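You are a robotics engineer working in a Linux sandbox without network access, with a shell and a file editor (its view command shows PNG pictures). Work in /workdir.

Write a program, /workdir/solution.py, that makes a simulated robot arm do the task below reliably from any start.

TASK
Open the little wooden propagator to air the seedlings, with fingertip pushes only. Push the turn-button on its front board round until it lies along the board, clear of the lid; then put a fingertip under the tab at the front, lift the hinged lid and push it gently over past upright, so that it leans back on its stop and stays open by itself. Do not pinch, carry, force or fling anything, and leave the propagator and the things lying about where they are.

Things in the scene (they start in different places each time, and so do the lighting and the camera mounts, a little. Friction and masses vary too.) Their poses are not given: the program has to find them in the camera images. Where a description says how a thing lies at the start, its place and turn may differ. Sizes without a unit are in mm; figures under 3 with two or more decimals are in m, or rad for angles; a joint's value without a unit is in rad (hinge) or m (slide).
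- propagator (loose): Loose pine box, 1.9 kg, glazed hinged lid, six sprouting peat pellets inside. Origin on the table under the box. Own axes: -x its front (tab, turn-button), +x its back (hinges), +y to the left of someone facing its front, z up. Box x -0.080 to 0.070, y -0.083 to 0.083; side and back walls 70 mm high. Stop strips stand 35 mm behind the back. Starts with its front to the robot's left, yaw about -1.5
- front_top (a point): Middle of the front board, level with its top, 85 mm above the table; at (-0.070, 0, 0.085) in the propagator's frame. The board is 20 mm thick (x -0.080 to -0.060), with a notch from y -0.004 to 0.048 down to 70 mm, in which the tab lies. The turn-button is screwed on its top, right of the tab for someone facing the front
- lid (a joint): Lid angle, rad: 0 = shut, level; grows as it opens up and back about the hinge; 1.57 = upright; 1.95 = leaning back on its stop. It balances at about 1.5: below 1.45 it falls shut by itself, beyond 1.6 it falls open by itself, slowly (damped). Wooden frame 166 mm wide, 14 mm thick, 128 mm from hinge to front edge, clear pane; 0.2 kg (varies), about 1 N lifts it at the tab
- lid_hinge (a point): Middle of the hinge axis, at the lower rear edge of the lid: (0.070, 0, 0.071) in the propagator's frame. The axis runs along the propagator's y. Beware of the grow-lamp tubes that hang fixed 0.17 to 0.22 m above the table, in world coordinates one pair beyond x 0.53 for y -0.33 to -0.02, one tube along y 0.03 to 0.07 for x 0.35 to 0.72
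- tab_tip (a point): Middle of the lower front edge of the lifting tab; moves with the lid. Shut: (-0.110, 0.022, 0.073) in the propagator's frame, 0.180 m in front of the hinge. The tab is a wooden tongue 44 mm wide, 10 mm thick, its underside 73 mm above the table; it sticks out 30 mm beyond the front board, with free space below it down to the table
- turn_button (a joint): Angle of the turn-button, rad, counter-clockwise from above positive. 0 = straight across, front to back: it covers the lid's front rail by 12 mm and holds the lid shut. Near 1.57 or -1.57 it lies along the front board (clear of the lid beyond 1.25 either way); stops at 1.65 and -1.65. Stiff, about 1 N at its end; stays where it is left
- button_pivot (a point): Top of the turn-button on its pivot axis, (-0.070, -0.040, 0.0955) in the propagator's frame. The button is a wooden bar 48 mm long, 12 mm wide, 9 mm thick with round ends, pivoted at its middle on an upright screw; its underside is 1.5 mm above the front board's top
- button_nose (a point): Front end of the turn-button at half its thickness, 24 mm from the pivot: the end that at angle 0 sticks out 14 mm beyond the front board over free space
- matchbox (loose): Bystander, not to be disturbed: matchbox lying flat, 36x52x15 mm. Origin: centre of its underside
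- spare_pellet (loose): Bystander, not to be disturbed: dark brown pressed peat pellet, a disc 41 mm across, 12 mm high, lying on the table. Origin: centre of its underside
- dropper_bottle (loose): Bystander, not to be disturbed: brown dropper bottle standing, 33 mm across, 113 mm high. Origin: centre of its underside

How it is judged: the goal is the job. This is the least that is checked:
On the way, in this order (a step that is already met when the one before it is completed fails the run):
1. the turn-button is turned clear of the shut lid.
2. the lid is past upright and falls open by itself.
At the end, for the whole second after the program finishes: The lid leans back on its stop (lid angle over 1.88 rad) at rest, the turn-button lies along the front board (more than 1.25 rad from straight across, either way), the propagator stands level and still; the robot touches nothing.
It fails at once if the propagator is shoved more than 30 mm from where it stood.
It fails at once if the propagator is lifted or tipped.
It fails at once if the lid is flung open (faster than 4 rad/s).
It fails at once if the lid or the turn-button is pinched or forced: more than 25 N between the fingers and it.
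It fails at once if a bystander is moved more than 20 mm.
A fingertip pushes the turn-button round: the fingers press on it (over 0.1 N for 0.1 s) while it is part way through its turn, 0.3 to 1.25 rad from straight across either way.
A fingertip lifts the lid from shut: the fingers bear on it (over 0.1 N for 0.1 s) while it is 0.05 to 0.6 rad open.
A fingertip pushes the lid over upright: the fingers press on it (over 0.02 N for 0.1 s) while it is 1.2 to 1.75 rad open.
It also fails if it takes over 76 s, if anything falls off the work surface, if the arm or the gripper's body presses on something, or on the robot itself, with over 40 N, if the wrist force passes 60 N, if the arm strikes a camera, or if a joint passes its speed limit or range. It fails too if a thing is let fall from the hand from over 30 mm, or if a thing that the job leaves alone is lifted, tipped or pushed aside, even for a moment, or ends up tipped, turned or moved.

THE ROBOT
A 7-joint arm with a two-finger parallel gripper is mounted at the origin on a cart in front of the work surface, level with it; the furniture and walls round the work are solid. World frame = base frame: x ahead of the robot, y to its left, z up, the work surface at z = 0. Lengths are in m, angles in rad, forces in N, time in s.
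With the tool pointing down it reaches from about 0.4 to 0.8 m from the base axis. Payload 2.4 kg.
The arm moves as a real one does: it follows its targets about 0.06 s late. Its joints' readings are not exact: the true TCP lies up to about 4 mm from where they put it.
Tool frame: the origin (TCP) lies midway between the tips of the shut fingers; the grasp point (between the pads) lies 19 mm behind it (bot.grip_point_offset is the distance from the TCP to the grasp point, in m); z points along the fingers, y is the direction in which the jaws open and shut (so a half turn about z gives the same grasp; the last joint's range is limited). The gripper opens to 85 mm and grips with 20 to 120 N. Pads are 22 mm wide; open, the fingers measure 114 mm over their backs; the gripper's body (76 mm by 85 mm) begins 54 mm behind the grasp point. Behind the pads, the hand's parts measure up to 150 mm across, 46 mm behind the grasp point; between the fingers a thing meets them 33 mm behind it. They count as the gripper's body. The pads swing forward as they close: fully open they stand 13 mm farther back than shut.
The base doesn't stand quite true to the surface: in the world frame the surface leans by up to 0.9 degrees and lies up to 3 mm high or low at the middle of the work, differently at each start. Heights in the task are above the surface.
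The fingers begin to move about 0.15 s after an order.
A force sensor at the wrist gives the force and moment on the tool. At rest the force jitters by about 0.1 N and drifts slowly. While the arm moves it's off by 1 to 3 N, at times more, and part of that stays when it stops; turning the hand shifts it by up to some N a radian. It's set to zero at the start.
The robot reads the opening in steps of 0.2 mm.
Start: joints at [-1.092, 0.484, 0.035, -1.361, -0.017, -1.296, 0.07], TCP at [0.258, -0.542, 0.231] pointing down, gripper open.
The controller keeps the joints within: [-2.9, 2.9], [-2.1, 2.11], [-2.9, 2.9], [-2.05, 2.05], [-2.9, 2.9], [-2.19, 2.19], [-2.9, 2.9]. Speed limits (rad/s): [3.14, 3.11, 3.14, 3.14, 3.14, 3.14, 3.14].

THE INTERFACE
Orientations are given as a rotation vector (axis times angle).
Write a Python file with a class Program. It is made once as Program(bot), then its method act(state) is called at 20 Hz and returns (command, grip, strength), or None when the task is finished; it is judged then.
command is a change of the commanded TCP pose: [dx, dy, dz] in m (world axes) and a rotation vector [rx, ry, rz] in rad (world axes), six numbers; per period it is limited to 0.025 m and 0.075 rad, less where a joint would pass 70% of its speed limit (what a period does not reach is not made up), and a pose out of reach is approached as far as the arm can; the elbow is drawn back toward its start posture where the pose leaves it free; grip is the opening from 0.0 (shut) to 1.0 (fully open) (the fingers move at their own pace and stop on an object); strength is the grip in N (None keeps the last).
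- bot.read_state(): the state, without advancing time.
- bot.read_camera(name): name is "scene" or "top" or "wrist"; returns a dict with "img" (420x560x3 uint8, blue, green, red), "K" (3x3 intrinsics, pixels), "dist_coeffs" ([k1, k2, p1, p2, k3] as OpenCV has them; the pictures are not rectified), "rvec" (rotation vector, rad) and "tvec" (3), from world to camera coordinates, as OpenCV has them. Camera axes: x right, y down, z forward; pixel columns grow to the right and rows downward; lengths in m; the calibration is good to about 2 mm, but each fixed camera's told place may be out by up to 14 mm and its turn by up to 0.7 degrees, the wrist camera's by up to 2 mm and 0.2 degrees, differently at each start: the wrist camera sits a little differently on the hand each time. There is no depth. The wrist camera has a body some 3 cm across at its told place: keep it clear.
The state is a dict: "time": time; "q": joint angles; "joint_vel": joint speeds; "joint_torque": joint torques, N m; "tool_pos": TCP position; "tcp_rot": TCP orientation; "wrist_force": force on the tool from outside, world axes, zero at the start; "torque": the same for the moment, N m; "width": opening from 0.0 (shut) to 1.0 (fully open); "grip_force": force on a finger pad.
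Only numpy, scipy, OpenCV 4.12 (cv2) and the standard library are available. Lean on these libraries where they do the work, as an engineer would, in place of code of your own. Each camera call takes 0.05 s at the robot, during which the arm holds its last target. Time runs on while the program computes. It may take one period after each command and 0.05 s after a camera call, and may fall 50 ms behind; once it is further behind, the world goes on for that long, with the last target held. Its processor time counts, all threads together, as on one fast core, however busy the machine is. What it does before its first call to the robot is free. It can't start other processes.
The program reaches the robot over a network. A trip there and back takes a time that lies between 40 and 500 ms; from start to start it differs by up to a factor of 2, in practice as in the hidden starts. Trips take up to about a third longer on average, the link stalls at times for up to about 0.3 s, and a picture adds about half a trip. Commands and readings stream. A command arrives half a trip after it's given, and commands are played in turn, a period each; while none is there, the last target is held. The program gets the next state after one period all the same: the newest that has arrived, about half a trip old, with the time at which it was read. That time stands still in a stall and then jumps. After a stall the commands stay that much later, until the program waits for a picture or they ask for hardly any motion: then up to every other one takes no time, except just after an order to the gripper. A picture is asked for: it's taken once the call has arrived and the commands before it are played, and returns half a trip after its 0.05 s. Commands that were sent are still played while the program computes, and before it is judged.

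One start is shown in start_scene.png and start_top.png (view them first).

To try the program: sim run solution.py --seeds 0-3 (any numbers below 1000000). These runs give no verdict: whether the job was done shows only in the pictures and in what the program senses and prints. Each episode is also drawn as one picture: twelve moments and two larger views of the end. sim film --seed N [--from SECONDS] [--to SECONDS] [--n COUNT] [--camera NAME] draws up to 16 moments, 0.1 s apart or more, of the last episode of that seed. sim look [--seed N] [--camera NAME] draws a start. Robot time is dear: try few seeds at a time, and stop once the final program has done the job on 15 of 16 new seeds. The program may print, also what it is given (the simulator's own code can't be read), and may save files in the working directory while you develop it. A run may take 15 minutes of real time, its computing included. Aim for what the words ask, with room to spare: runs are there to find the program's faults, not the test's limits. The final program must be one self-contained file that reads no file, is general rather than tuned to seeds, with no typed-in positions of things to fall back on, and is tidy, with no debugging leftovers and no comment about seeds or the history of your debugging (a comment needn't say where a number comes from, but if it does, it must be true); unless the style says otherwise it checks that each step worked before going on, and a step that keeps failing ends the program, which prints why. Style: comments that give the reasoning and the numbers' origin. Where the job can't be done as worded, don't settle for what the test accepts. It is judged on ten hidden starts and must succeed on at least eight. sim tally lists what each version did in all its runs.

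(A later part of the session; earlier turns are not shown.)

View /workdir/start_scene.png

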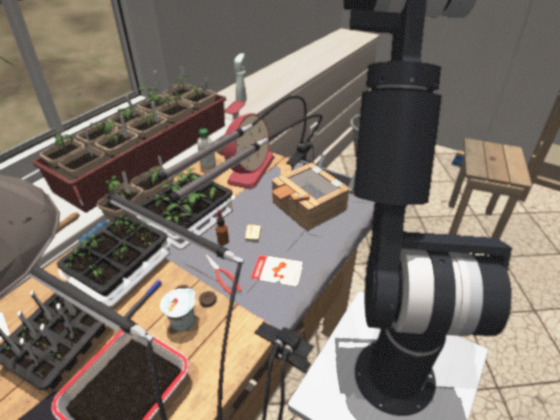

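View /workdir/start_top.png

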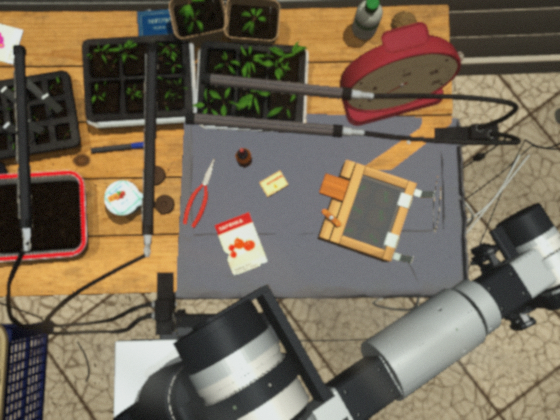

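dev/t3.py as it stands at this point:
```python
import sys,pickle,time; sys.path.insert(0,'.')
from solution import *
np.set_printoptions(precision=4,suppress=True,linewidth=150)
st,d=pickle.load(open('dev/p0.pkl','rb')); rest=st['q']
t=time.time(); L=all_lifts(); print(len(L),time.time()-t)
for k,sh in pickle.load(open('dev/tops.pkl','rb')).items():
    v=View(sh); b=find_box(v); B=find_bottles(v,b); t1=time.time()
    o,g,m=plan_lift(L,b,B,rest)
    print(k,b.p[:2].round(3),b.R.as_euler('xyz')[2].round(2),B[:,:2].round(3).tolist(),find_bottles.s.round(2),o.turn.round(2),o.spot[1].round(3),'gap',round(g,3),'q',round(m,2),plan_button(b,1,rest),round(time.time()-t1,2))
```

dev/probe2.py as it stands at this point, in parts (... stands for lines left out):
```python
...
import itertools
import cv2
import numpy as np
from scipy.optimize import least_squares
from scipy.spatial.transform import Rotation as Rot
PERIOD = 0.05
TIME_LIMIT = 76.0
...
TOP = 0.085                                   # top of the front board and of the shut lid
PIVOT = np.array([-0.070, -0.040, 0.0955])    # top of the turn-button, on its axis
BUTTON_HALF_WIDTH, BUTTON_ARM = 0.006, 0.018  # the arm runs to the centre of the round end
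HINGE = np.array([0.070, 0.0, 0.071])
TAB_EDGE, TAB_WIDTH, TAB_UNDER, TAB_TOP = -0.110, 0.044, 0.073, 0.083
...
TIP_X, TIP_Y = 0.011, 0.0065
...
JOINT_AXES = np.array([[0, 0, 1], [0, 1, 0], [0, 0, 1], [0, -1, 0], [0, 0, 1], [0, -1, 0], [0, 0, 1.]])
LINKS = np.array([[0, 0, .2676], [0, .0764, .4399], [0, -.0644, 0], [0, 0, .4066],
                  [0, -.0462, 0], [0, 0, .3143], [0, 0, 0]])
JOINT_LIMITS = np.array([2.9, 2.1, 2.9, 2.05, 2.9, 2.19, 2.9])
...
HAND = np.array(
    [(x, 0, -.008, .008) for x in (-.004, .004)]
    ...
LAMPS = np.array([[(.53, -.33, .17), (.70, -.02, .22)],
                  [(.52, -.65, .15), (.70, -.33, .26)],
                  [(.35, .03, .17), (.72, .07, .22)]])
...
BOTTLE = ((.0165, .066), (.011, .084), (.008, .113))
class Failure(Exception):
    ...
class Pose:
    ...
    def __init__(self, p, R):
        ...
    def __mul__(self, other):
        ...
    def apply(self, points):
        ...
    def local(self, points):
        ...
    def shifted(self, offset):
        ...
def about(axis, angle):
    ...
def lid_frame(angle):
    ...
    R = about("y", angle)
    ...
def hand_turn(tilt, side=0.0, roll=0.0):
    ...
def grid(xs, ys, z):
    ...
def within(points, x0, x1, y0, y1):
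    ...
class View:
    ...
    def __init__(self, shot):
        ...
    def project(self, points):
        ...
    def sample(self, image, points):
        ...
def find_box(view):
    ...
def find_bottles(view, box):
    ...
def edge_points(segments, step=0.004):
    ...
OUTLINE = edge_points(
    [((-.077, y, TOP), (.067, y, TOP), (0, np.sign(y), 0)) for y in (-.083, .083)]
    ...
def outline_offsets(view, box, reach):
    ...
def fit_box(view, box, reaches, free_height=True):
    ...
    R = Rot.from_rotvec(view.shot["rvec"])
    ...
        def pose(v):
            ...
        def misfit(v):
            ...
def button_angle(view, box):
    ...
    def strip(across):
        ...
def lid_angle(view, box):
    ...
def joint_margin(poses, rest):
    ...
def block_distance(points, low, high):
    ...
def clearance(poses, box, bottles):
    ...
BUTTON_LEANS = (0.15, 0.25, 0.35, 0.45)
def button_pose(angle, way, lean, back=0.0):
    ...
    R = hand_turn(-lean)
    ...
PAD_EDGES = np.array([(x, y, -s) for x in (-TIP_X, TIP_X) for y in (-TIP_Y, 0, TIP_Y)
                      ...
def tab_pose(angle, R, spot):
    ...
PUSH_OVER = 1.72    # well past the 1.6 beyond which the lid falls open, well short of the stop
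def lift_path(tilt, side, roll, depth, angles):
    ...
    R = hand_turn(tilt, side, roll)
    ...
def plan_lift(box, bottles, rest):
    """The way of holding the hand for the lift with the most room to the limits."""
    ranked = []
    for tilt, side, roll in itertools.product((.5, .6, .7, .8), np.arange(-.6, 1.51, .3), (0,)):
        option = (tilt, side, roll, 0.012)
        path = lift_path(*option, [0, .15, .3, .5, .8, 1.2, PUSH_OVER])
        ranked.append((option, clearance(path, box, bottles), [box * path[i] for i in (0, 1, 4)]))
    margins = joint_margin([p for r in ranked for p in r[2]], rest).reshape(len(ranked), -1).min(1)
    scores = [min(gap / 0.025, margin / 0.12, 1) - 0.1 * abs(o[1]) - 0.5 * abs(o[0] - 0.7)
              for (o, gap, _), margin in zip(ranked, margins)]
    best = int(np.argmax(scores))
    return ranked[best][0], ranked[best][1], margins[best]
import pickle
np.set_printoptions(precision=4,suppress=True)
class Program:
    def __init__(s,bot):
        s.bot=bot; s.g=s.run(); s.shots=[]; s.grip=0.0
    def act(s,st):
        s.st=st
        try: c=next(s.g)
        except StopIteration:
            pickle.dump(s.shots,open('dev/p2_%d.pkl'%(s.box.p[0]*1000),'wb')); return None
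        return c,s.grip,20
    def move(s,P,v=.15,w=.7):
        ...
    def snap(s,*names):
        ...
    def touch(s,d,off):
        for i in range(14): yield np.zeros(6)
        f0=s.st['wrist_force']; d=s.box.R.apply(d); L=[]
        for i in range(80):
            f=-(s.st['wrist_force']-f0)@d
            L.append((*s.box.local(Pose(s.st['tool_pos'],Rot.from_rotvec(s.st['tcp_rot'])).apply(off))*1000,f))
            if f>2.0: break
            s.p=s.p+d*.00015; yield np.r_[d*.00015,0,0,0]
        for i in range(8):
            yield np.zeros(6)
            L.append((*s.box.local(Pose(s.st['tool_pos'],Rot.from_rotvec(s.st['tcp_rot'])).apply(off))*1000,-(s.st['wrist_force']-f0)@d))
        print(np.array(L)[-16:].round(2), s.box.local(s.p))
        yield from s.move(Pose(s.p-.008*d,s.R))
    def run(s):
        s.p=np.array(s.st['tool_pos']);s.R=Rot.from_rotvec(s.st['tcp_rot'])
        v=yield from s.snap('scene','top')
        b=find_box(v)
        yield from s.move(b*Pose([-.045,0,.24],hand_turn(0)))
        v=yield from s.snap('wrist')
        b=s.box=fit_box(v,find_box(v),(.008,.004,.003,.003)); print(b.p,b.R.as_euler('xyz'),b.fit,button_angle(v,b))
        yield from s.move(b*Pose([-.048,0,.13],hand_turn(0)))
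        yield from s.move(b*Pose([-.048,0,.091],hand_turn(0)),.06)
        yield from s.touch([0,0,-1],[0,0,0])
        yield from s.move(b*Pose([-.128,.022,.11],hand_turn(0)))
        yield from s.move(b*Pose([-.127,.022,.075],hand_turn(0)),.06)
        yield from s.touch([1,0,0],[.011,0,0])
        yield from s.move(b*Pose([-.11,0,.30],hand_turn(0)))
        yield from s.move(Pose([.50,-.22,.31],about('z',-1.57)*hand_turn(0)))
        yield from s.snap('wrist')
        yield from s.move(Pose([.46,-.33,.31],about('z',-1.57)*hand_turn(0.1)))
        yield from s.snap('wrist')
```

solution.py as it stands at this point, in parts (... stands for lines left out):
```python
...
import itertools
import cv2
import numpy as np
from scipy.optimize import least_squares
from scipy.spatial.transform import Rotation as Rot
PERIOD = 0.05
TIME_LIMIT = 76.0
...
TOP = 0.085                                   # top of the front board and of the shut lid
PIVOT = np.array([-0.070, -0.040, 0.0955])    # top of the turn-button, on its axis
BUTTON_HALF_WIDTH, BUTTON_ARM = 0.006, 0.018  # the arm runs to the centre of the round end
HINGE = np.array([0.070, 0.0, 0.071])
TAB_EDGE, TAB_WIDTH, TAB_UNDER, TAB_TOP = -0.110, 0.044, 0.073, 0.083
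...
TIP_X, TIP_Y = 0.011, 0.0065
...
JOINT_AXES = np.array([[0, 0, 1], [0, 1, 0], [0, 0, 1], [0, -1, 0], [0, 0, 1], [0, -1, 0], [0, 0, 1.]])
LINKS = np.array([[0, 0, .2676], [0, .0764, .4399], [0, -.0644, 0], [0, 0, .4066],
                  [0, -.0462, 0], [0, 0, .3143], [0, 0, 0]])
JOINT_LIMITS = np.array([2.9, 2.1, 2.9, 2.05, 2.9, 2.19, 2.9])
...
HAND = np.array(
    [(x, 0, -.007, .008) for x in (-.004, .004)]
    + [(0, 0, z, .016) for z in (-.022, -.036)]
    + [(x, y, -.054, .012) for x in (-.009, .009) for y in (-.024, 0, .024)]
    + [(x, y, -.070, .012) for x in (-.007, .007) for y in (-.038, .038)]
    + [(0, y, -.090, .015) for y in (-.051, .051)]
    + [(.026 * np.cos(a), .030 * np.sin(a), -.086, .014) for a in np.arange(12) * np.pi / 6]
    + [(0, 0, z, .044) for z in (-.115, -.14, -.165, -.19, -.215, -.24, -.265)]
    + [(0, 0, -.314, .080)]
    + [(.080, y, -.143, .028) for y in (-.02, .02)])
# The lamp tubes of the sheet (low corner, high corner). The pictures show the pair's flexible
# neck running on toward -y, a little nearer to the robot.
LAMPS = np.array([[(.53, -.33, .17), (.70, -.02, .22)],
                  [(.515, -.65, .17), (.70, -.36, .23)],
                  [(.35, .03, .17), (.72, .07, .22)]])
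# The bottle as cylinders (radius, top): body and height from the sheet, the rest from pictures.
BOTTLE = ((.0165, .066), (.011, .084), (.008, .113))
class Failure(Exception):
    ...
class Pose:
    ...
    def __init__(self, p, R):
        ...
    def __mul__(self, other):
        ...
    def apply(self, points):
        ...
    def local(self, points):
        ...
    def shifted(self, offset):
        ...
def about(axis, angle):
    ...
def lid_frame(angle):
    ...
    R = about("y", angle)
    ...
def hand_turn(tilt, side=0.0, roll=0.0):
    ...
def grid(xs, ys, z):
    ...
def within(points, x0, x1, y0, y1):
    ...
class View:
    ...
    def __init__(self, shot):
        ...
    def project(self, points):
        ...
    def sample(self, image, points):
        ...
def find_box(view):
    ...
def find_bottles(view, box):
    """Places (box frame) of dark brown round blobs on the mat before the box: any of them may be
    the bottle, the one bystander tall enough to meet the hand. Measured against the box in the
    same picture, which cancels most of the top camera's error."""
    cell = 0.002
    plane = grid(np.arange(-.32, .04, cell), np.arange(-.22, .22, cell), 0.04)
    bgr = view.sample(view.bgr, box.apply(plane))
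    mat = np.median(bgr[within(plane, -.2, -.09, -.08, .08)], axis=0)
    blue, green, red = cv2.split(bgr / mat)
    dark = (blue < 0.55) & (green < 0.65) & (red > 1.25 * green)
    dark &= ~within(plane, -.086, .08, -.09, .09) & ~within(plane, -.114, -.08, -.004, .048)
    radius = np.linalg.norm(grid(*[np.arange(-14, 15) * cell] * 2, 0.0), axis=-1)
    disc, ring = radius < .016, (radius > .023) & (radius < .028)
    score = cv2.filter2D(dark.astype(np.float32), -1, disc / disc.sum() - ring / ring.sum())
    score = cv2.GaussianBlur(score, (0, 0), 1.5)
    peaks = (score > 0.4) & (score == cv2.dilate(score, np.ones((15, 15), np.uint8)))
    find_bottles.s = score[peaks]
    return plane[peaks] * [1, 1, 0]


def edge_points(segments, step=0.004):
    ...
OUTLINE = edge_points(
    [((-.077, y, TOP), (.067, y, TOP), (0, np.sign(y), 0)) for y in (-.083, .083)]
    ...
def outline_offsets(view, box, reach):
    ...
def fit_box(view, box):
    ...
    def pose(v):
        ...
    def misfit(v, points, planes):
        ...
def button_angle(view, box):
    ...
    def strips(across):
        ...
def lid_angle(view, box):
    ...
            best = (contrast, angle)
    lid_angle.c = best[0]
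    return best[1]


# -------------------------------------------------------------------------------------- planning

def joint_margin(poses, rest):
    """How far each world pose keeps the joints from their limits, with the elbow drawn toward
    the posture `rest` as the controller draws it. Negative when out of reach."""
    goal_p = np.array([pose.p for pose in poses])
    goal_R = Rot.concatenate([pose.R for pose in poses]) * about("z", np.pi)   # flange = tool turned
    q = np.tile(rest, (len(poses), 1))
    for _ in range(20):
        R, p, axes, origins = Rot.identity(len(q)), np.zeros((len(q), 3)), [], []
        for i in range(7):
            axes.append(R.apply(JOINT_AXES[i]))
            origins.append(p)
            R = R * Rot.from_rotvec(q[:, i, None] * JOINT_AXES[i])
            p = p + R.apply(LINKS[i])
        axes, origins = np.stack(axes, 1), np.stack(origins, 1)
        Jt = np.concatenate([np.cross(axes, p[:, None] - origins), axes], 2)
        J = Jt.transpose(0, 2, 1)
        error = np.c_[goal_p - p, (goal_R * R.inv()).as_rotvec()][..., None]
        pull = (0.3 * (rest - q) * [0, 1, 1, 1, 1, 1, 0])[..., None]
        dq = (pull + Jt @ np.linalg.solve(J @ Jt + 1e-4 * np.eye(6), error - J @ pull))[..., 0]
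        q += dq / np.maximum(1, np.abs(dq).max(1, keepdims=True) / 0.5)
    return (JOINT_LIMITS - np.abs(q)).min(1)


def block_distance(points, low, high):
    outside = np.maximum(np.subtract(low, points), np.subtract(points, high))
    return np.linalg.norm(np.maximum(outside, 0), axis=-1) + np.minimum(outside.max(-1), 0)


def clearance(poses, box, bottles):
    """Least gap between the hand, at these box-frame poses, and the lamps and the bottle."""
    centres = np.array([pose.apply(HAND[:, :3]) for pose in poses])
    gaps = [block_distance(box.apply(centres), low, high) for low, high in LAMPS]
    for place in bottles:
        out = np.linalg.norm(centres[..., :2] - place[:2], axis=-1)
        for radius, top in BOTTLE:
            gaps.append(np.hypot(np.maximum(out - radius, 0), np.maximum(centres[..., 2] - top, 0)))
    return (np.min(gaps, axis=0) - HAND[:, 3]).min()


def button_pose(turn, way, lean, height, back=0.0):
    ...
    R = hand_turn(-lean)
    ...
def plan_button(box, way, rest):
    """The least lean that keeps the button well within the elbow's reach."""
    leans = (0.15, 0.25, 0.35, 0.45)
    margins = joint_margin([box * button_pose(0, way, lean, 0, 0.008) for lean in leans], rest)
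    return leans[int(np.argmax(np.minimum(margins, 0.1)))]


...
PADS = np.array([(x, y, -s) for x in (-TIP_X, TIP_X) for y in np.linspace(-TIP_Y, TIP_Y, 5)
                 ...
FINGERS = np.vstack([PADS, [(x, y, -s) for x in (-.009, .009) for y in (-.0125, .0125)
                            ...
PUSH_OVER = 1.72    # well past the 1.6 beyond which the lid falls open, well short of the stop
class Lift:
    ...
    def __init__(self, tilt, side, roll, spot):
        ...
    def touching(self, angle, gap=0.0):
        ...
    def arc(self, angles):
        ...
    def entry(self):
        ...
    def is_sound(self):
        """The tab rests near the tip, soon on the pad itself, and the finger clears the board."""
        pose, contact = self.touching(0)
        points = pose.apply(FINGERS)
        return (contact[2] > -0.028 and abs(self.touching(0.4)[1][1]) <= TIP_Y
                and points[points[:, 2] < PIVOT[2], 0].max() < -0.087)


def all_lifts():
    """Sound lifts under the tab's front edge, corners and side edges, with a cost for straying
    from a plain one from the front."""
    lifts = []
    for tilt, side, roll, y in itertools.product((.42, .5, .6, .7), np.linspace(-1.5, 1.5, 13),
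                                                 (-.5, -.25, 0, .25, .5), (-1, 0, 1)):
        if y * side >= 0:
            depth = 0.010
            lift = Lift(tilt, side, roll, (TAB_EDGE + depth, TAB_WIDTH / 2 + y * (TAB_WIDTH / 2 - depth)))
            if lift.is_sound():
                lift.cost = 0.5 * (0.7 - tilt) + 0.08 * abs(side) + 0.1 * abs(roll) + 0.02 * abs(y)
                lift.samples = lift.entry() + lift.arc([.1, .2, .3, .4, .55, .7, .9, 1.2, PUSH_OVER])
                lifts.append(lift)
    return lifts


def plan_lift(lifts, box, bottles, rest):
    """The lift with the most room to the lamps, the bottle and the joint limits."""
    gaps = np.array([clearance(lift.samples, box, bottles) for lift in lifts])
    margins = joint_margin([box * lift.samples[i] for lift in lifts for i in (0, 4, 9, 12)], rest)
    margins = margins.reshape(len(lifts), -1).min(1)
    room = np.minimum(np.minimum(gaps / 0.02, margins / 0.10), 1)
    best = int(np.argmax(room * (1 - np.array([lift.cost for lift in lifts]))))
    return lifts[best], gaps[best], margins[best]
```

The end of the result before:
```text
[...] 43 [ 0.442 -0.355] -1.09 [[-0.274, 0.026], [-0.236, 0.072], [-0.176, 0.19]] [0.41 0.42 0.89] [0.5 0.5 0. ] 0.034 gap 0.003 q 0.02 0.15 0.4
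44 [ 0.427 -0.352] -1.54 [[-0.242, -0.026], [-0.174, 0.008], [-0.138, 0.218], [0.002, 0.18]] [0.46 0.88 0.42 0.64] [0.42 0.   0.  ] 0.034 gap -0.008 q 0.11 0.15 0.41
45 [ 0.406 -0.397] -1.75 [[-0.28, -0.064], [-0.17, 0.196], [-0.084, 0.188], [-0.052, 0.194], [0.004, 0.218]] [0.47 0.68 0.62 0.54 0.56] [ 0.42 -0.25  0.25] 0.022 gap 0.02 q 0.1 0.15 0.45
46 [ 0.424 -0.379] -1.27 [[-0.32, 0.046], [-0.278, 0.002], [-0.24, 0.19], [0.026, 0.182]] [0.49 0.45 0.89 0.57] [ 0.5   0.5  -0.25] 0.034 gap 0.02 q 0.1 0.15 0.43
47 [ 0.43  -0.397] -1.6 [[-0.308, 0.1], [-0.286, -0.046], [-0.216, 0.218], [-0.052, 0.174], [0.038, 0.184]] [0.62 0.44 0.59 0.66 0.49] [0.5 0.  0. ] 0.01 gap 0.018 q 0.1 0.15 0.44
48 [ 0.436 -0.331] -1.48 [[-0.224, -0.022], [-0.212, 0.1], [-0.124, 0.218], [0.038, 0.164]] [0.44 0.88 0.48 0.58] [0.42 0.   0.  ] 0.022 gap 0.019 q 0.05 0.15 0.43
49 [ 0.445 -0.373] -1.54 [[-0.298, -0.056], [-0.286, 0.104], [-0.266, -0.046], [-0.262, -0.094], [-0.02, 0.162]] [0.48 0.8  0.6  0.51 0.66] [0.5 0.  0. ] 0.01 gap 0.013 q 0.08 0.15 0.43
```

```bash
cd /workdir; sim film --seed 22 --from 15 --to 15.1 --n 1 --camera top; sim film --seed 11 --from 9.5 --to 16 --n 2 --camera top;  sim film --seed 22 --from 15 --to 21 --n 2 --camera scene; sim film --seed 22 --camera side; ls -t pics | head -4; python3 -c "
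import cv2,glob,os
for f in sorted(glob.glob('pics/film*'),key=os.path.getmtime): print(f,cv2.imread(f).shape)"
```

```text
picture: /workdir/pics/part_0_22.png
picture: /workdir/pics/part_1_11.png
picture: /workdir/pics/part_2_22.png
part_2_22.png
part_1_11.png
part_0_22.png
film_3_22.png
pics/film_2_11.png (1125, 1200, 3)
pics/film_3_22.png (1125, 1200, 3)
refused: cameras: scene, top, wrist
```

```bash
cd /workdir; python3 -c "
import cv2,pickle,numpy as np
for f in ('part_0_22','part_1_11','part_2_22'): print(cv2.imread('pics/'+f+'.png').shape)
import sys; sys.path.insert(0,'.')
from solution import *
s=pickle.load(open('dev/p1.pkl','rb'))[1]; out=[]
for i,(x0,y0) in ((5,(190,0)),(6,(150,120)),(8,(190,20)),(0,(420,190))):
    v=View(s[i][1]); st=s[i][2]; P=Pose(st['tool_pos'],Rot.from_rotvec(st['tcp_rot']))
    im=cv2.resize((255*(v.bgr/255)**.55).astype(np.uint8)[y0:y0+180,x0:x0+140+40*(i>0)],None,fx=4.4,fy=4.4,interpolation=cv2.INTER_CUBIC)
    im=cv2.copyMakeBorder(im,0,0,0,792-im.shape[1],0)
    c=P.apply(HAND[:,:3]); uv=v.project(c); d=(Rot.from_rotvec(v.shot['rvec']).apply(c)+v.shot['tvec'])[:,2]
    for p,r in zip(uv,HAND[:,3]/d*v.shot['K'][0,0]): cv2.circle(im,tuple(((p-[x0,y0])*4.4).astype(int).tolist()),int(r*4.4),(0,255,0),1)
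    out.append(im)
cv2.imwrite('m.png',np.vstack([np.hstack(out[:2]),np.hstack(out[2:])]))
"
```

View /workdir/m.png

View /workdir/pics/part_1_11.png

View /workdir/pics/part_2_22.png

```text
(450, 1200, 3)
(450, 1200, 3)
(450, 1200, 3)
```

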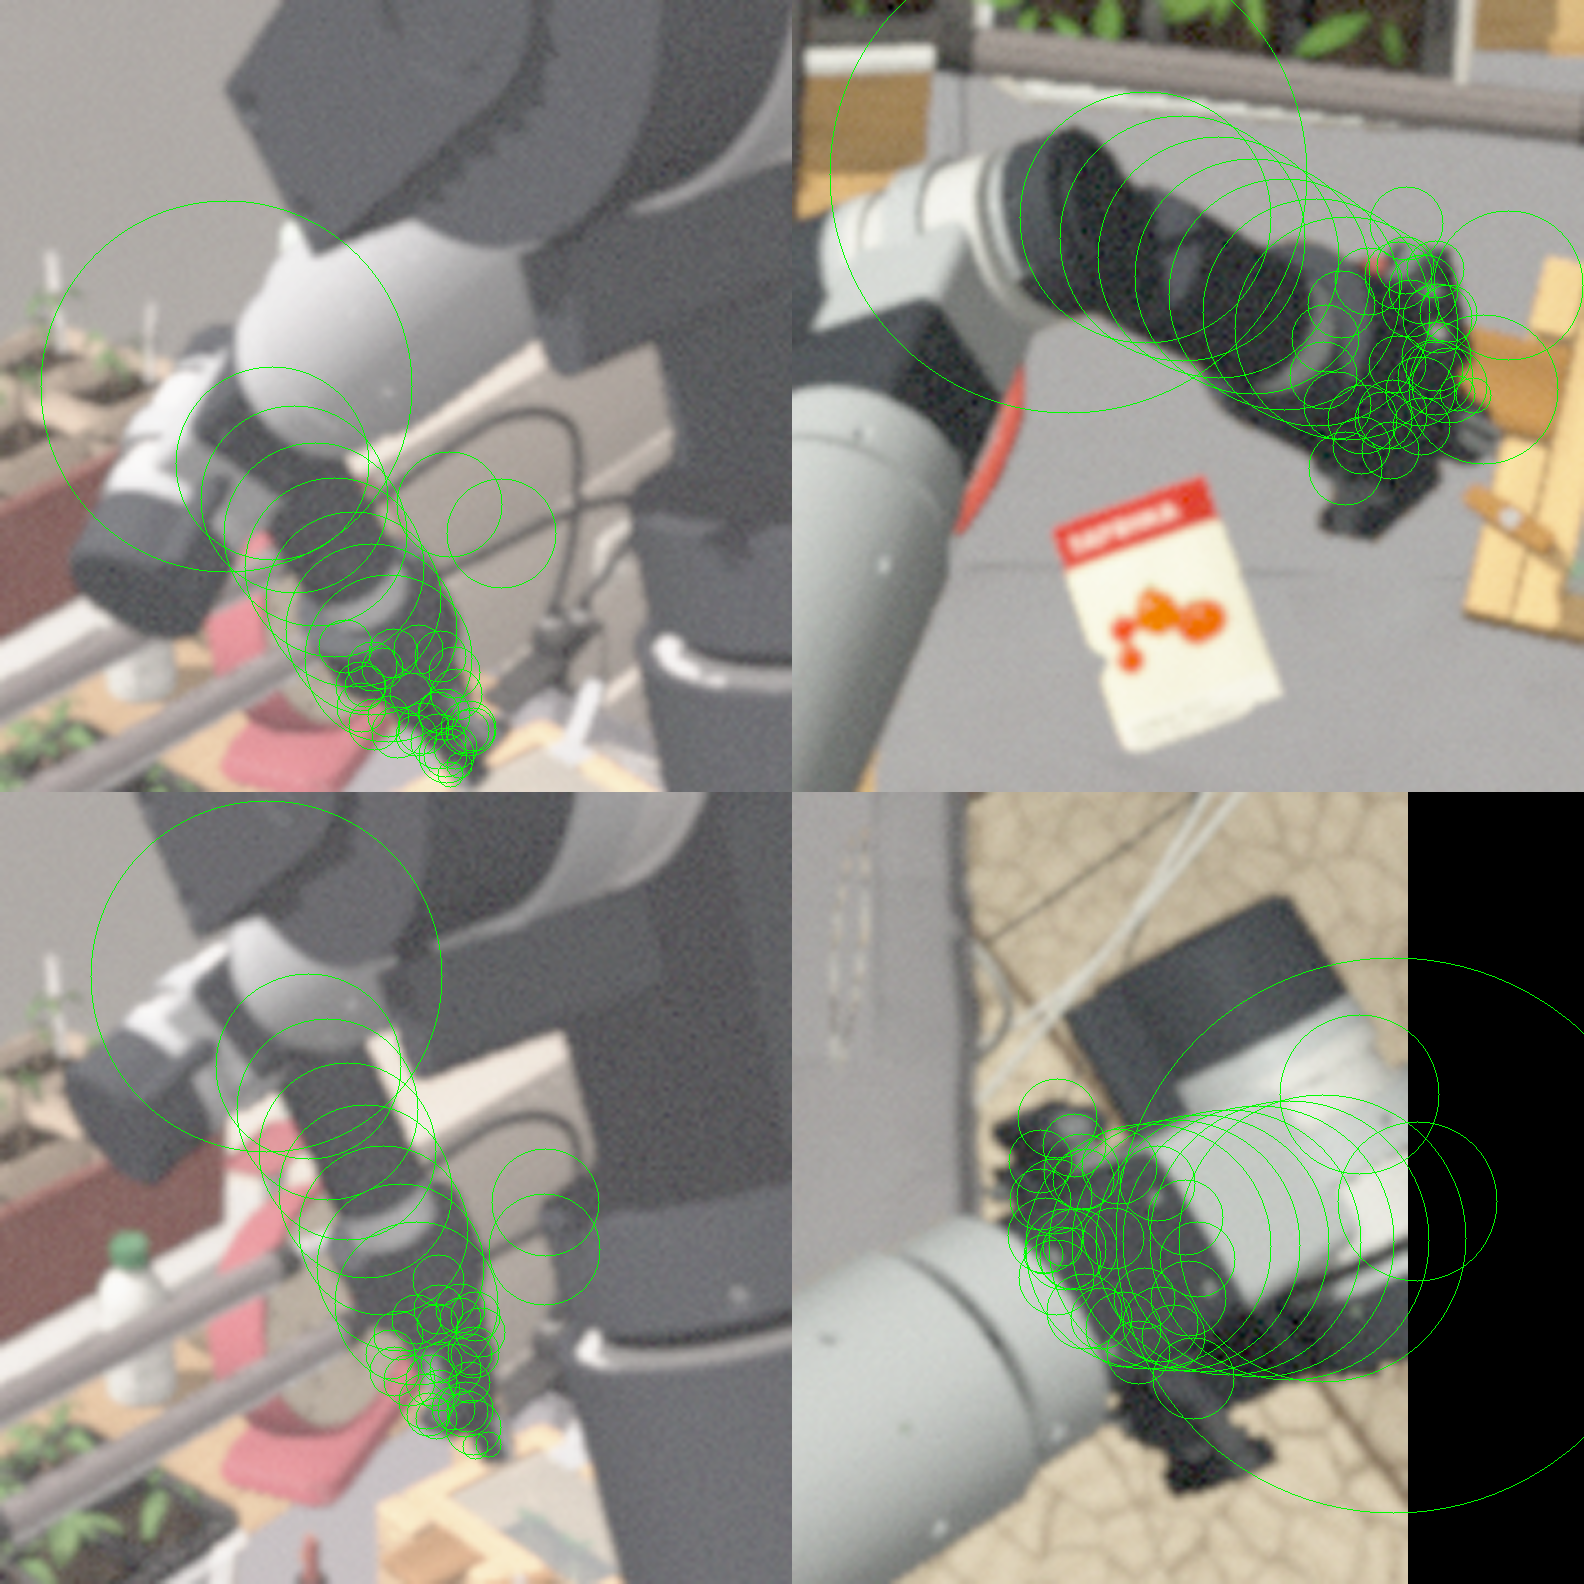

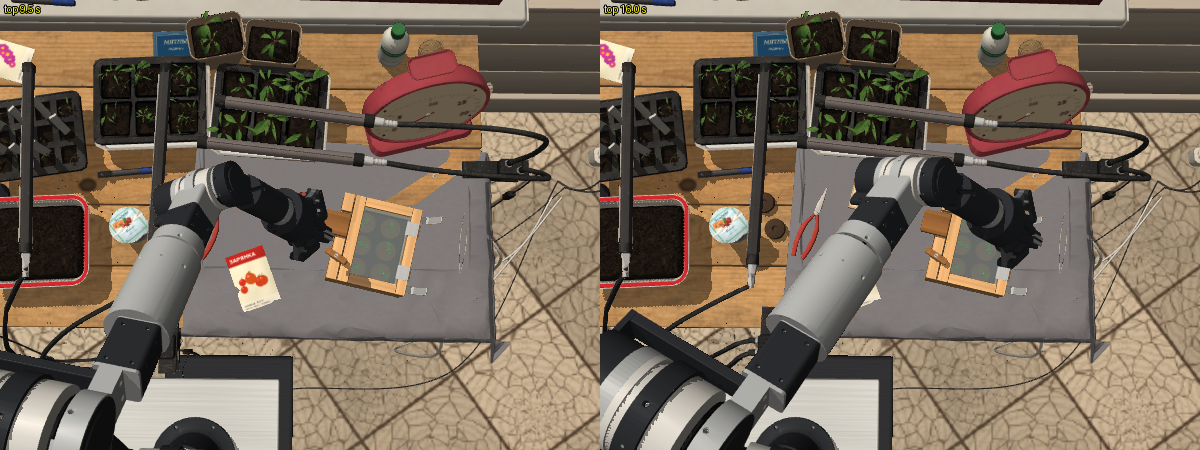

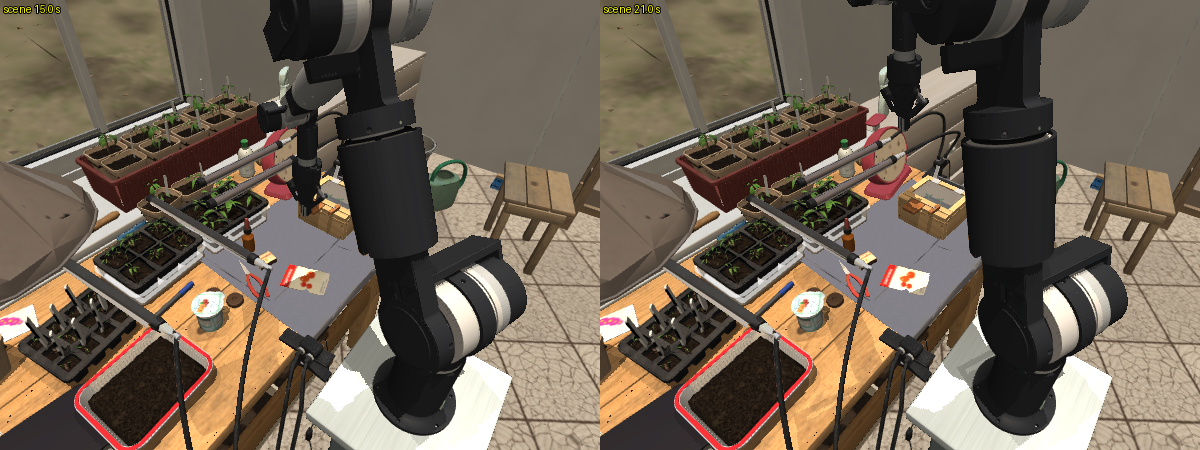

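```bash
cd /workdir; python3 - <<'E'
s=open('solution.py').read()
def rep(a,b):
    global s
    assert s.count(a)==1,a
    s=s.replace(a,b)
rep('''    + [(0, 0, z, .044) for z in (-.115, -.14, -.165, -.19, -.215, -.24, -.265)]
    + [(0, 0, -.314, .080)]
    + [(.080, y, -.143, .028) for y in (-.02, .02)])
''','''    + [(0, y, z, .039) for y in (-.004, .004) for z in (-.110, -.130, -.150)]
    + [(0, 0, z, .030) for z in (-.18, -.20, -.22, -.24, -.26)]
    + [(0, 0, -.314, .045), (.0805, .019, -.143, .022)])      # the wrist joint and the camera
MOTOR_REACH, MOTOR_RADIUS = 0.075, 0.048      # the sixth joint's motor sticks out along its axis
''')
rep('''    dark = (blue < 0.55) & (green < 0.65) & (red > 1.25 * green)
''','''    dark = (blue < 0.55) & (green < 0.65) & (red < 1.3) & (red > 0.9 * blue)
    on_mat = (green > 0.7) & (green < 1.3) & (np.abs(red - blue) < 0.25)
''')
rep('''    score = cv2.GaussianBlur(score, (0, 0), 1.5)
    peaks = (score > 0.4) & (score == cv2.dilate(score, np.ones((15, 15), np.uint8)))
''','''    score = cv2.GaussianBlur(score, (0, 0), 1.5)
    peaks = (score > 0.5) & (score == cv2.dilate(score, np.ones((15, 15), np.uint8)))
    peaks &= cv2.filter2D(on_mat.astype(np.float32), -1, ring / ring.sum()) > 0.5
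''')
rep('''def joint_margin(poses, rest):
    """How far each world pose keeps the joints from their limits, with the elbow drawn toward
    the posture `rest` as the controller draws it. Negative when out of reach."""''','''def arm_room(poses, rest):
    """For each world pose: how far the joints stay from their limits (negative when out of reach)
    and the wrist's motor from the lamps. The elbow is drawn toward `rest`, as by the controller."""''')
rep('''    return (JOINT_LIMITS - np.abs(q)).min(1)
''','''    motor = origins[:, 5] - MOTOR_REACH * axes[:, 5]
    return (JOINT_LIMITS - np.abs(q)).min(1), lamp_distance(motor) - MOTOR_RADIUS
''')
rep('''def block_distance(points, low, high):
    outside = np.maximum(np.subtract(low, points), np.subtract(points, high))
    return np.linalg.norm(np.maximum(outside, 0), axis=-1) + np.minimum(outside.max(-1), 0)
''','''def lamp_distance(points):
    outside = np.maximum(LAMPS[:, 0] - points[..., None, :], points[..., None, :] - LAMPS[:, 1])
    return (np.linalg.norm(np.maximum(outside, 0), axis=-1) + np.minimum(outside.max(-1), 0)).min(-1)
''')
rep('''[block_distance(box.apply(centres), low, high) for low, high in LAMPS]''','''[lamp_distance(box.apply(centres))]''')
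rep('''    margins = joint_margin([box * button_pose(0, way, lean, 0, 0.008) for lean in leans], rest)''','''    margins, _ = arm_room([box * button_pose(0, way, lean, 0, 0.008) for lean in leans], rest)''')
rep('''    margins = joint_margin([box * lift.samples[i] for lift in lifts for i in (0, 4, 9, 12)], rest)
    margins = margins.reshape(len(lifts), -1).min(1)
''','''    reach = arm_room([box * lift.samples[i] for lift in lifts for i in (0, 4, 9, 12)], rest)
    margins, motor_gaps = np.reshape(reach, (2, len(lifts), -1)).min(2)
    gaps = np.minimum(gaps, motor_gaps)
''')
rep("self.touching(0.4)","self.touching(0.5)")
rep("(.42, .5, .6, .7)","(.38, .45, .52, .6, .7)")
rep("(-.5, -.25, 0, .25, .5)","(-.75, -.5, -.25, 0, .25, .5, .75)")
open('solution.py','w').write(s)
E
cat > dev/t3.py <<'E'
import sys,pickle,time; sys.path.insert(0,'.')
from solution import *
np.set_printoptions(precision=4,suppress=True,linewidth=150)
st,d=pickle.load(open('dev/p0.pkl','rb')); rest=st['q']
t=time.time(); L=all_lifts(); print(len(L),time.time()-t)
for k,sh in pickle.load(open('dev/tops.pkl','rb')).items():
    v=View(sh); b=find_box(v); B=find_bottles(v,b); t1=time.time()
    o,g,m=plan_lift(L,b,B,rest)
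    c=np.array([p.apply(HAND[:,:3]) for p in o.samples]); ld=lamp_distance(b.apply(c))-HAND[:,3]; i,j=np.unravel_index(ld.argmin(),ld.shape)
    print(k,b.apply([-.11,.022,0])[:2].round(3),b.R.as_euler('xyz')[2].round(2),B[:,:2].round(3).tolist(),find_bottles.s.round(2),o.turn.round(2),o.spot[1].round(3),'gap',round(g,3),'q',round(m,2),'lamp',ld.min().round(3),i,HAND[j,:3],arm_room([b*p for p in o.samples],rest)[0].argmin(),round(time.time()-t1,2))
E
python3 dev/t3.py
```

```text
307 0.8063435554504395
1 [ 0.441 -0.187] -1.66 [[-0.32, 0.174], [-0.126, 0.086], [-0.004, 0.164]] [0.65 0.91 0.6 ] [ 0.45  0.   -0.25] 0.022 gap 0.013 q 0.05 lamp 0.019 0 [ 0.    -0.051 -0.09 ] 4 1.04
2 [ 0.465 -0.265] -1.66 [[-0.286, 0.076], [-0.082, 0.136]] [0.91 0.6 ] [ 0.52  0.   -0.75] 0.01 gap 0.02 q 0.11 lamp 0.02 10 [ 0.    -0.051 -0.09 ] 2 0.96
3 [ 0.4   -0.256] -1.21 [[-0.22, 0.2], [-0.004, 0.17]] [0.75 0.64] [ 0.6   0.75 -0.75] 0.022 gap 0.026 q 0.1 lamp 0.026 13 [-0.009 -0.024 -0.054] 4 1.0
4 [ 0.422 -0.219] -1.3 [[-0.24, -0.13], [-0.208, 0.17], [-0.094, 0.218], [0.016, 0.146]] [0.63 0.9  0.58 0.59] [ 0.52  0.5  -0.75] 0.034 gap 0.017 q 0.09 lamp 0.02 0 [ 0.    -0.051 -0.09 ] 4 0.92
5 [ 0.404 -0.273] -1.6 [[-0.28, 0.154], [-0.084, 0.196]] [0.9  0.57] [ 0.6   0.25 -0.25] 0.034 gap 0.02 q 0.11 lamp 0.02 0 [ 0.    -0.051 -0.09 ] 4 0.54
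6 [ 0.368 -0.255] -1.33 [[-0.274, -0.056], [-0.194, 0.218], [-0.014, 0.218]] [0.61 0.88 0.69] [0.6  0.75 0.  ] 0.034 gap 0.03 q 0.12 lamp 0.03 0 [ 0.    -0.051 -0.09 ] 4 0.56
10 [ 0.438 -0.222] -1.9 [[-0.24, 0.052], [-0.17, -0.22], [-0.138, -0.188], [-0.074, 0.178], [-0.04, 0.218]] [0.92 0.76 0.61 0.59 0.7 ] [0.38 0.   0.  ] 0.01 gap 0.017 q 0.12 lamp 0.017 0 [ 0.    -0.051 -0.09 ] 4 0.59
11 [ 0.453 -0.235] -1.81 [[-0.154, 0.052], [-0.072, 0.16], [0.016, 0.218]] [0.9  0.58 0.55] [ 0.6  -0.25 -0.25] 0.01 gap 0.0 q 0.01 lamp 0.03 1 [ 0.    -0.051 -0.09 ] 2 0.55
12 [ 0.398 -0.241] -1.54 [[-0.238, 0.156], [-0.042, 0.196], [0.008, 0.218]] [0.92 0.56 0.58] [ 0.6  0.5 -0.5] 0.022 gap 0.021 q 0.12 lamp 0.021 0 [ 0.    -0.051 -0.09 ] 4 0.91
13 [ 0.452 -0.286] -1.54 [[-0.292, -0.18], [-0.094, 0.142]] [0.62 0.59] [0.38 0.   0.  ] 0.01 gap 0.025 q 0.11 lamp 0.025 8 [ 0.    -0.051 -0.09 ] 2 0.53
14 [ 0.421 -0.253] -1.21 [[-0.292, 0.048], [-0.286, 0.0], [-0.202, 0.158], [-0.006, 0.154], [0.038, 0.168]] [0.75 0.65 0.92 0.59 0.68] [0.6 0.5 0. ] 0.034 gap 0.012 q 0.09 lamp 0.012 13 [ 0.     0.    -0.022] 3 0.96
15 [ 0.519 -0.305] -1.99 [[-0.278, -0.04], [-0.14, 0.076]] [0.88 0.56] [ 0.45 -1.25 -0.25] 0.01 gap 0.003 q 0.01 lamp 0.003 4 [ 0.0805  0.019  -0.143 ] 0 0.56
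16 [ 0.437 -0.225] -1.3 [[-0.24, -0.112], [-0.2, 0.118], [-0.136, 0.218], [0.002, 0.136]] [0.57 0.9  0.66 0.58] [ 0.45  0.25 -0.25] 0.034 gap 0.013 q 0.06 lamp 0.013 13 [ 0.     0.    -0.022] 2 0.68
17 [ 0.427 -0.265] -1.21 [[-0.302, -0.086], [-0.236, 0.192], [-0.022, 0.146]] [0.52 0.91 0.6 ] [ 0.38  0.25 -0.25] 0.034 gap 0.008 q 0.05 lamp 0.008 13 [ 0.     0.    -0.022] 1 0.83
18 [ 0.394 -0.261] -1.48 [[-0.272, 0.184], [-0.052, 0.204]] [0.91 0.5 ] [ 0.6   0.5  -0.25] 0.022 gap 0.026 q 0.1 lamp 0.026 0 [ 0.    -0.051 -0.09 ] 4 0.64
19 [ 0.519 -0.275] -1.99 [[-0.248, -0.058], [-0.108, 0.088]] [0.9  0.59] [ 0.6  -0.75 -0.5 ] 0.01 gap -0.004 q -0.01 lamp -0.004 4 [ 0.0805  0.019  -0.143 ] 0 0.94
20 [ 0.449 -0.237] -1.63 [[-0.242, 0.066], [-0.044, 0.148]] [0.89 0.59] [0.38 0.   0.  ] 0.01 gap 0.022 q 0.09 lamp 0.022 0 [ 0.    -0.051 -0.09 ] 3 0.92
21 [ 0.425 -0.281] -1.57 [[-0.306, 0.132], [-0.296, 0.218], [-0.09, 0.17]] [0.72 0.65 0.59] [ 0.7   0.25 -0.75] 0.022 gap 0.019 q 0.1 lamp 0.022 0 [ 0.    -0.051 -0.09 ] 5 1.05
22 [ 0.455 -0.255] -1.6 [[-0.268, 0.098], [-0.064, 0.142]] [0.9  0.56] [0.45 0.   0.  ] 0.01 gap 0.018 q 0.09 lamp 0.018 0 [ 0.    -0.051 -0.09 ] 2 1.02
23 [ 0.477 -0.292] -2.02 [[-0.2, -0.008], [-0.14, 0.118]] [0.9 0.6] [ 0.45 -0.5   0.5 ] 0.01 gap 0.005 q 0.14 lamp 0.005 6 [ 0.    -0.051 -0.09 ] 1 0.58
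24 [ 0.492 -0.27 ] -1.84 [[-0.148, -0.068], [-0.098, 0.108]] [0.76 0.6 ] [ 0.52 -0.5  -0.25] 0.01 gap -0.002 q 0.02 lamp 0.007 7 [ 0.    -0.051 -0.09 ] 0 0.52
25 [ 0.451 -0.258] -1.48 [[-0.272, 0.088], [-0.238, -0.164], [-0.052, 0.142]] [0.91 0.6  0.57] [0.38 0.   0.  ] 0.022 gap 0.015 q 0.09 lamp 0.015 8 [ 0.    -0.051 -0.09 ] 2 0.55
26 [ 0.494 -0.295] -1.54 [[-0.302, 0.072], [-0.294, -0.2], [-0.098, 0.106]] [0.73 0.59 0.6 ] [ 0.45 -1.5   0.  ] 0.01 gap 0.014 q 0.06 lamp 0.014 13 [ 0.004  0.    -0.007] 1 0.78
27 [ 0.434 -0.288] -1.6 [[-0.302, 0.122], [-0.098, 0.162]] [0.74 0.58] [0.38 0.   0.  ] 0.022 gap 0.028 q 0.12 lamp 0.028 0 [ 0.    -0.051 -0.09 ] 2 0.53
28 [ 0.454 -0.255] -1.48 [[-0.298, 0.218], [-0.272, 0.116], [-0.05, 0.142]] [0.63 0.92 0.58] [0.38 0.   0.  ] 0.01 gap 0.024 q 0.07 lamp 0.024 8 [ 0.    -0.051 -0.09 ] 2 0.55
29 [ 0.453 -0.201] -1.72 [[-0.32, -0.22], [-0.22, 0.076], [-0.026, 0.16]] [0.6  0.92 0.6 ] [ 0.45  0.   -0.25] 0.01 gap 0.014 q 0.08 lamp 0.014 0 [ 0.    -0.051 -0.09 ] 4 0.56
30 [ 0.477 -0.284] -1.75 [[-0.152, -0.062], [-0.108, 0.126]] [0.89 0.57] [ 0.7  -0.25  0.75] 0.01 gap 0.009 q 0.04 lamp 0.009 6 [ 0.    -0.051 -0.09 ] 0 0.68
31 [ 0.452 -0.246] -1.3 [[-0.216, 0.124], [-0.182, 0.218], [-0.018, 0.128]] [0.91 0.51 0.61] [0.38 0.   0.  ] 0.022 gap 0.002 q 0.02 lamp 0.002 13 [ 0.     0.    -0.022] 0 0.67
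32 [ 0.391 -0.261] -1.48 [[-0.24, 0.156], [-0.048, 0.198], [0.002, 0.218]] [0.89 0.53 0.52] [0.6  0.5  0.25] 0.034 gap 0.02 q 0.15 lamp 0.02 0 [ 0.    -0.051 -0.09 ] 4 0.98
33 [ 0.507 -0.229] -1.81 [[-0.23, -0.006], [-0.054, 0.108]] [0.88 0.55] [ 0.6  -0.5  -0.25] 0.01 gap -0.004 q -0.01 lamp -0.004 7 [ 0.    -0.051 -0.09 ] 0 0.53
34 [ 0.439 -0.15 ] -1.48 [[-0.194, 0.218], [-0.156, -0.17], [-0.154, 0.112]] [0.53 0.64 0.89] [ 0.52  0.25 -0.5 ] 0.022 gap 0.011 q 0.06 lamp 0.017 0 [ 0.    -0.051 -0.09 ] 4 0.61
35 [ 0.413 -0.277] -1.54 [[-0.266, -0.132], [-0.258, 0.13], [-0.162, 0.218], [-0.076, 0.182]] [0.62 0.9  0.72 0.58] [0.6  0.25 0.5 ] 0.034 gap 0.02 q 0.14 lamp 0.02 0 [ 0.    -0.051 -0.09 ] 3 0.56
36 [ 0.478 -0.279] -1.45 [[-0.284, -0.168], [-0.2, 0.018], [-0.074, 0.12]] [0.63 0.86 0.57] [ 0.45 -1.5   0.  ] 0.01 gap 0.012 q 0.03 lamp 0.012 13 [ 0.004  0.    -0.007] 3 0.55
37 [ 0.465 -0.257] -1.75 [[-0.286, 0.058], [-0.08, 0.14]] [0.9  0.59] [ 0.45 -0.25  0.5 ] 0.01 gap 0.015 q 0.08 lamp 0.015 6 [ 0.    -0.051 -0.09 ] 1 0.54
38 [ 0.418 -0.235] -1.24 [[-0.168, 0.166], [-0.064, 0.218], [0.006, 0.152]] [0.9  0.73 0.57] [ 0.52  0.5  -0.25] 0.034 gap 0.017 q 0.08 lamp 0.017 0 [ 0.    -0.051 -0.09 ] 4 0.54
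39 [ 0.388 -0.276] -1.45 [[-0.214, 0.082], [-0.06, 0.218]] [0.86 0.55] [ 0.52  0.75 -0.75] 0.022 gap 0.021 q 0.18 lamp 0.023 0 [ 0.    -0.051 -0.09 ] 4 0.73
40 [ 0.471 -0.237] -1.78 [[-0.256, 0.054], [-0.068, 0.142]] [0.91 0.59] [ 0.52 -0.25 -0.25] 0.01 gap 0.014 q 0.06 lamp 0.014 7 [ 0.    -0.051 -0.09 ] 2 0.55
41 [ 0.349 -0.274] -1.24 [] [] [0.6 1.  0. ] 0.034 gap 0.032 q 0.13 lamp 0.035 0 [ 0.    -0.004 -0.15 ] 12 0.5
42 [ 0.394 -0.259] -1.51 [[-0.236, 0.152]] [0.9] [ 0.6   0.5  -0.25] 0.022 gap 0.024 q 0.12 lamp 0.024 0 [ 0.    -0.051 -0.09 ] 4 0.57
43 [ 0.411 -0.247] -1.09 [[-0.266, -0.068], [-0.176, 0.19], [0.016, 0.14]] [0.61 0.89 0.56] [0.52 0.5  0.25] 0.034 gap 0.003 q 0.02 lamp 0.003 13 [ 0.     0.    -0.022] 2 0.59
44 [ 0.446 -0.241] -1.54 [[-0.174, 0.008], [-0.044, 0.15]] [0.88 0.61] [ 0.45  0.25 -0.5 ] 0.034 gap -0.006 q 0.17 lamp -0.006 0 [ 0.    -0.051 -0.09 ] 4 0.55
45 [ 0.447 -0.293] -1.75 [[-0.124, 0.15], [0.006, 0.218]] [0.57 0.56] [ 0.6   0.   -0.75] 0.01 gap 0.026 q 0.11 lamp 0.026 0 [ 0.    -0.051 -0.09 ] 3 0.56
46 [ 0.412 -0.267] -1.27 [[-0.24, 0.188], [-0.022, 0.17]] [0.91 0.6 ] [ 0.52  0.5  -0.25] 0.034 gap 0.02 q 0.1 lamp 0.02 0 [ 0.    -0.051 -0.09 ] 3 0.56
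47 [ 0.455 -0.288] -1.6 [[-0.31, 0.1], [-0.098, 0.144]] [0.69 0.6 ] [ 0.45  0.   -0.25] 0.01 gap 0.022 q 0.11 lamp 0.022 0 [ 0.    -0.051 -0.09 ] 2 0.54
48 [ 0.448 -0.219] -1.48 [[-0.32, 0.202], [-0.262, 0.218], [-0.212, 0.098], [-0.198, -0.16], [-0.014, 0.14]] [0.62 0.53 0.91 0.58 0.61] [0.38 0.   0.  ] 0.022 gap 0.018 q 0.06 lamp 0.018 8 [ 0.    -0.051 -0.09 ] 2 0.63
49 [ 0.464 -0.262] -1.54 [[-0.286, 0.104], [-0.266, -0.046], [-0.254, -0.166], [-0.062, 0.136]] [0.9  0.6  0.56 0.58] [ 0.45  0.   -0.25] 0.01 gap 0.017 q 0.09 lamp 0.017 9 [ 0.    -0.051 -0.09 ] 1 0.6
```

```bash
cd /workdir; cat > dev/t5.py <<'E'
import sys,pickle; sys.path.insert(0,'.')
from solution import *
rest=pickle.load(open('dev/p0.pkl','rb'))[0]['q']
for p in ([.42,-.42,.72],[.40,-.40,.8]):
  print(arm_room([Pose(p,about('z',-1.2)*hand_turn(t,0,r)) for t,r in ((.7,0),(1.57,0),(1.57,-.8),(1.57,-1.57),(1.57,1.57))],rest)[0])
E
python3 dev/t5.py
python3 - <<'E'
s=open('dev/probe2.py').read(); t=open('solution.py').read()
s=s[s.index('import pickle'):s.index('    def run(s)')].replace("'dev/p2_%d.pkl'%(s.box.p[0]*1000)","'dev/p3.pkl'")
open('dev/probe3.py','w').write(t+s+'''    def run(s):
        s.p=np.array(s.st['tool_pos']);s.R=Rot.from_rotvec(s.st['tcp_rot'])
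        yield from s.move(Pose([.33,-.5,.5],about('z',-1.2)*hand_turn(.6)),.3,1.0)
        yield from s.move(Pose([.40,-.42,.8],about('z',-1.2)*hand_turn(1.57)),.3,1.0)
        yield from s.snap('top')
        yield from s.move(Pose([.40,-.42,.8],about('z',-1.2)*hand_turn(1.57,0,1.57)),.3,1.0)
        yield from s.snap('top')
''')
E
```

```text
[0.54025747 0.20589792 0.23519552 0.24323588 0.19163831]
[0.16432966 0.33801088 0.37615706 0.386298   0.35965682]
```

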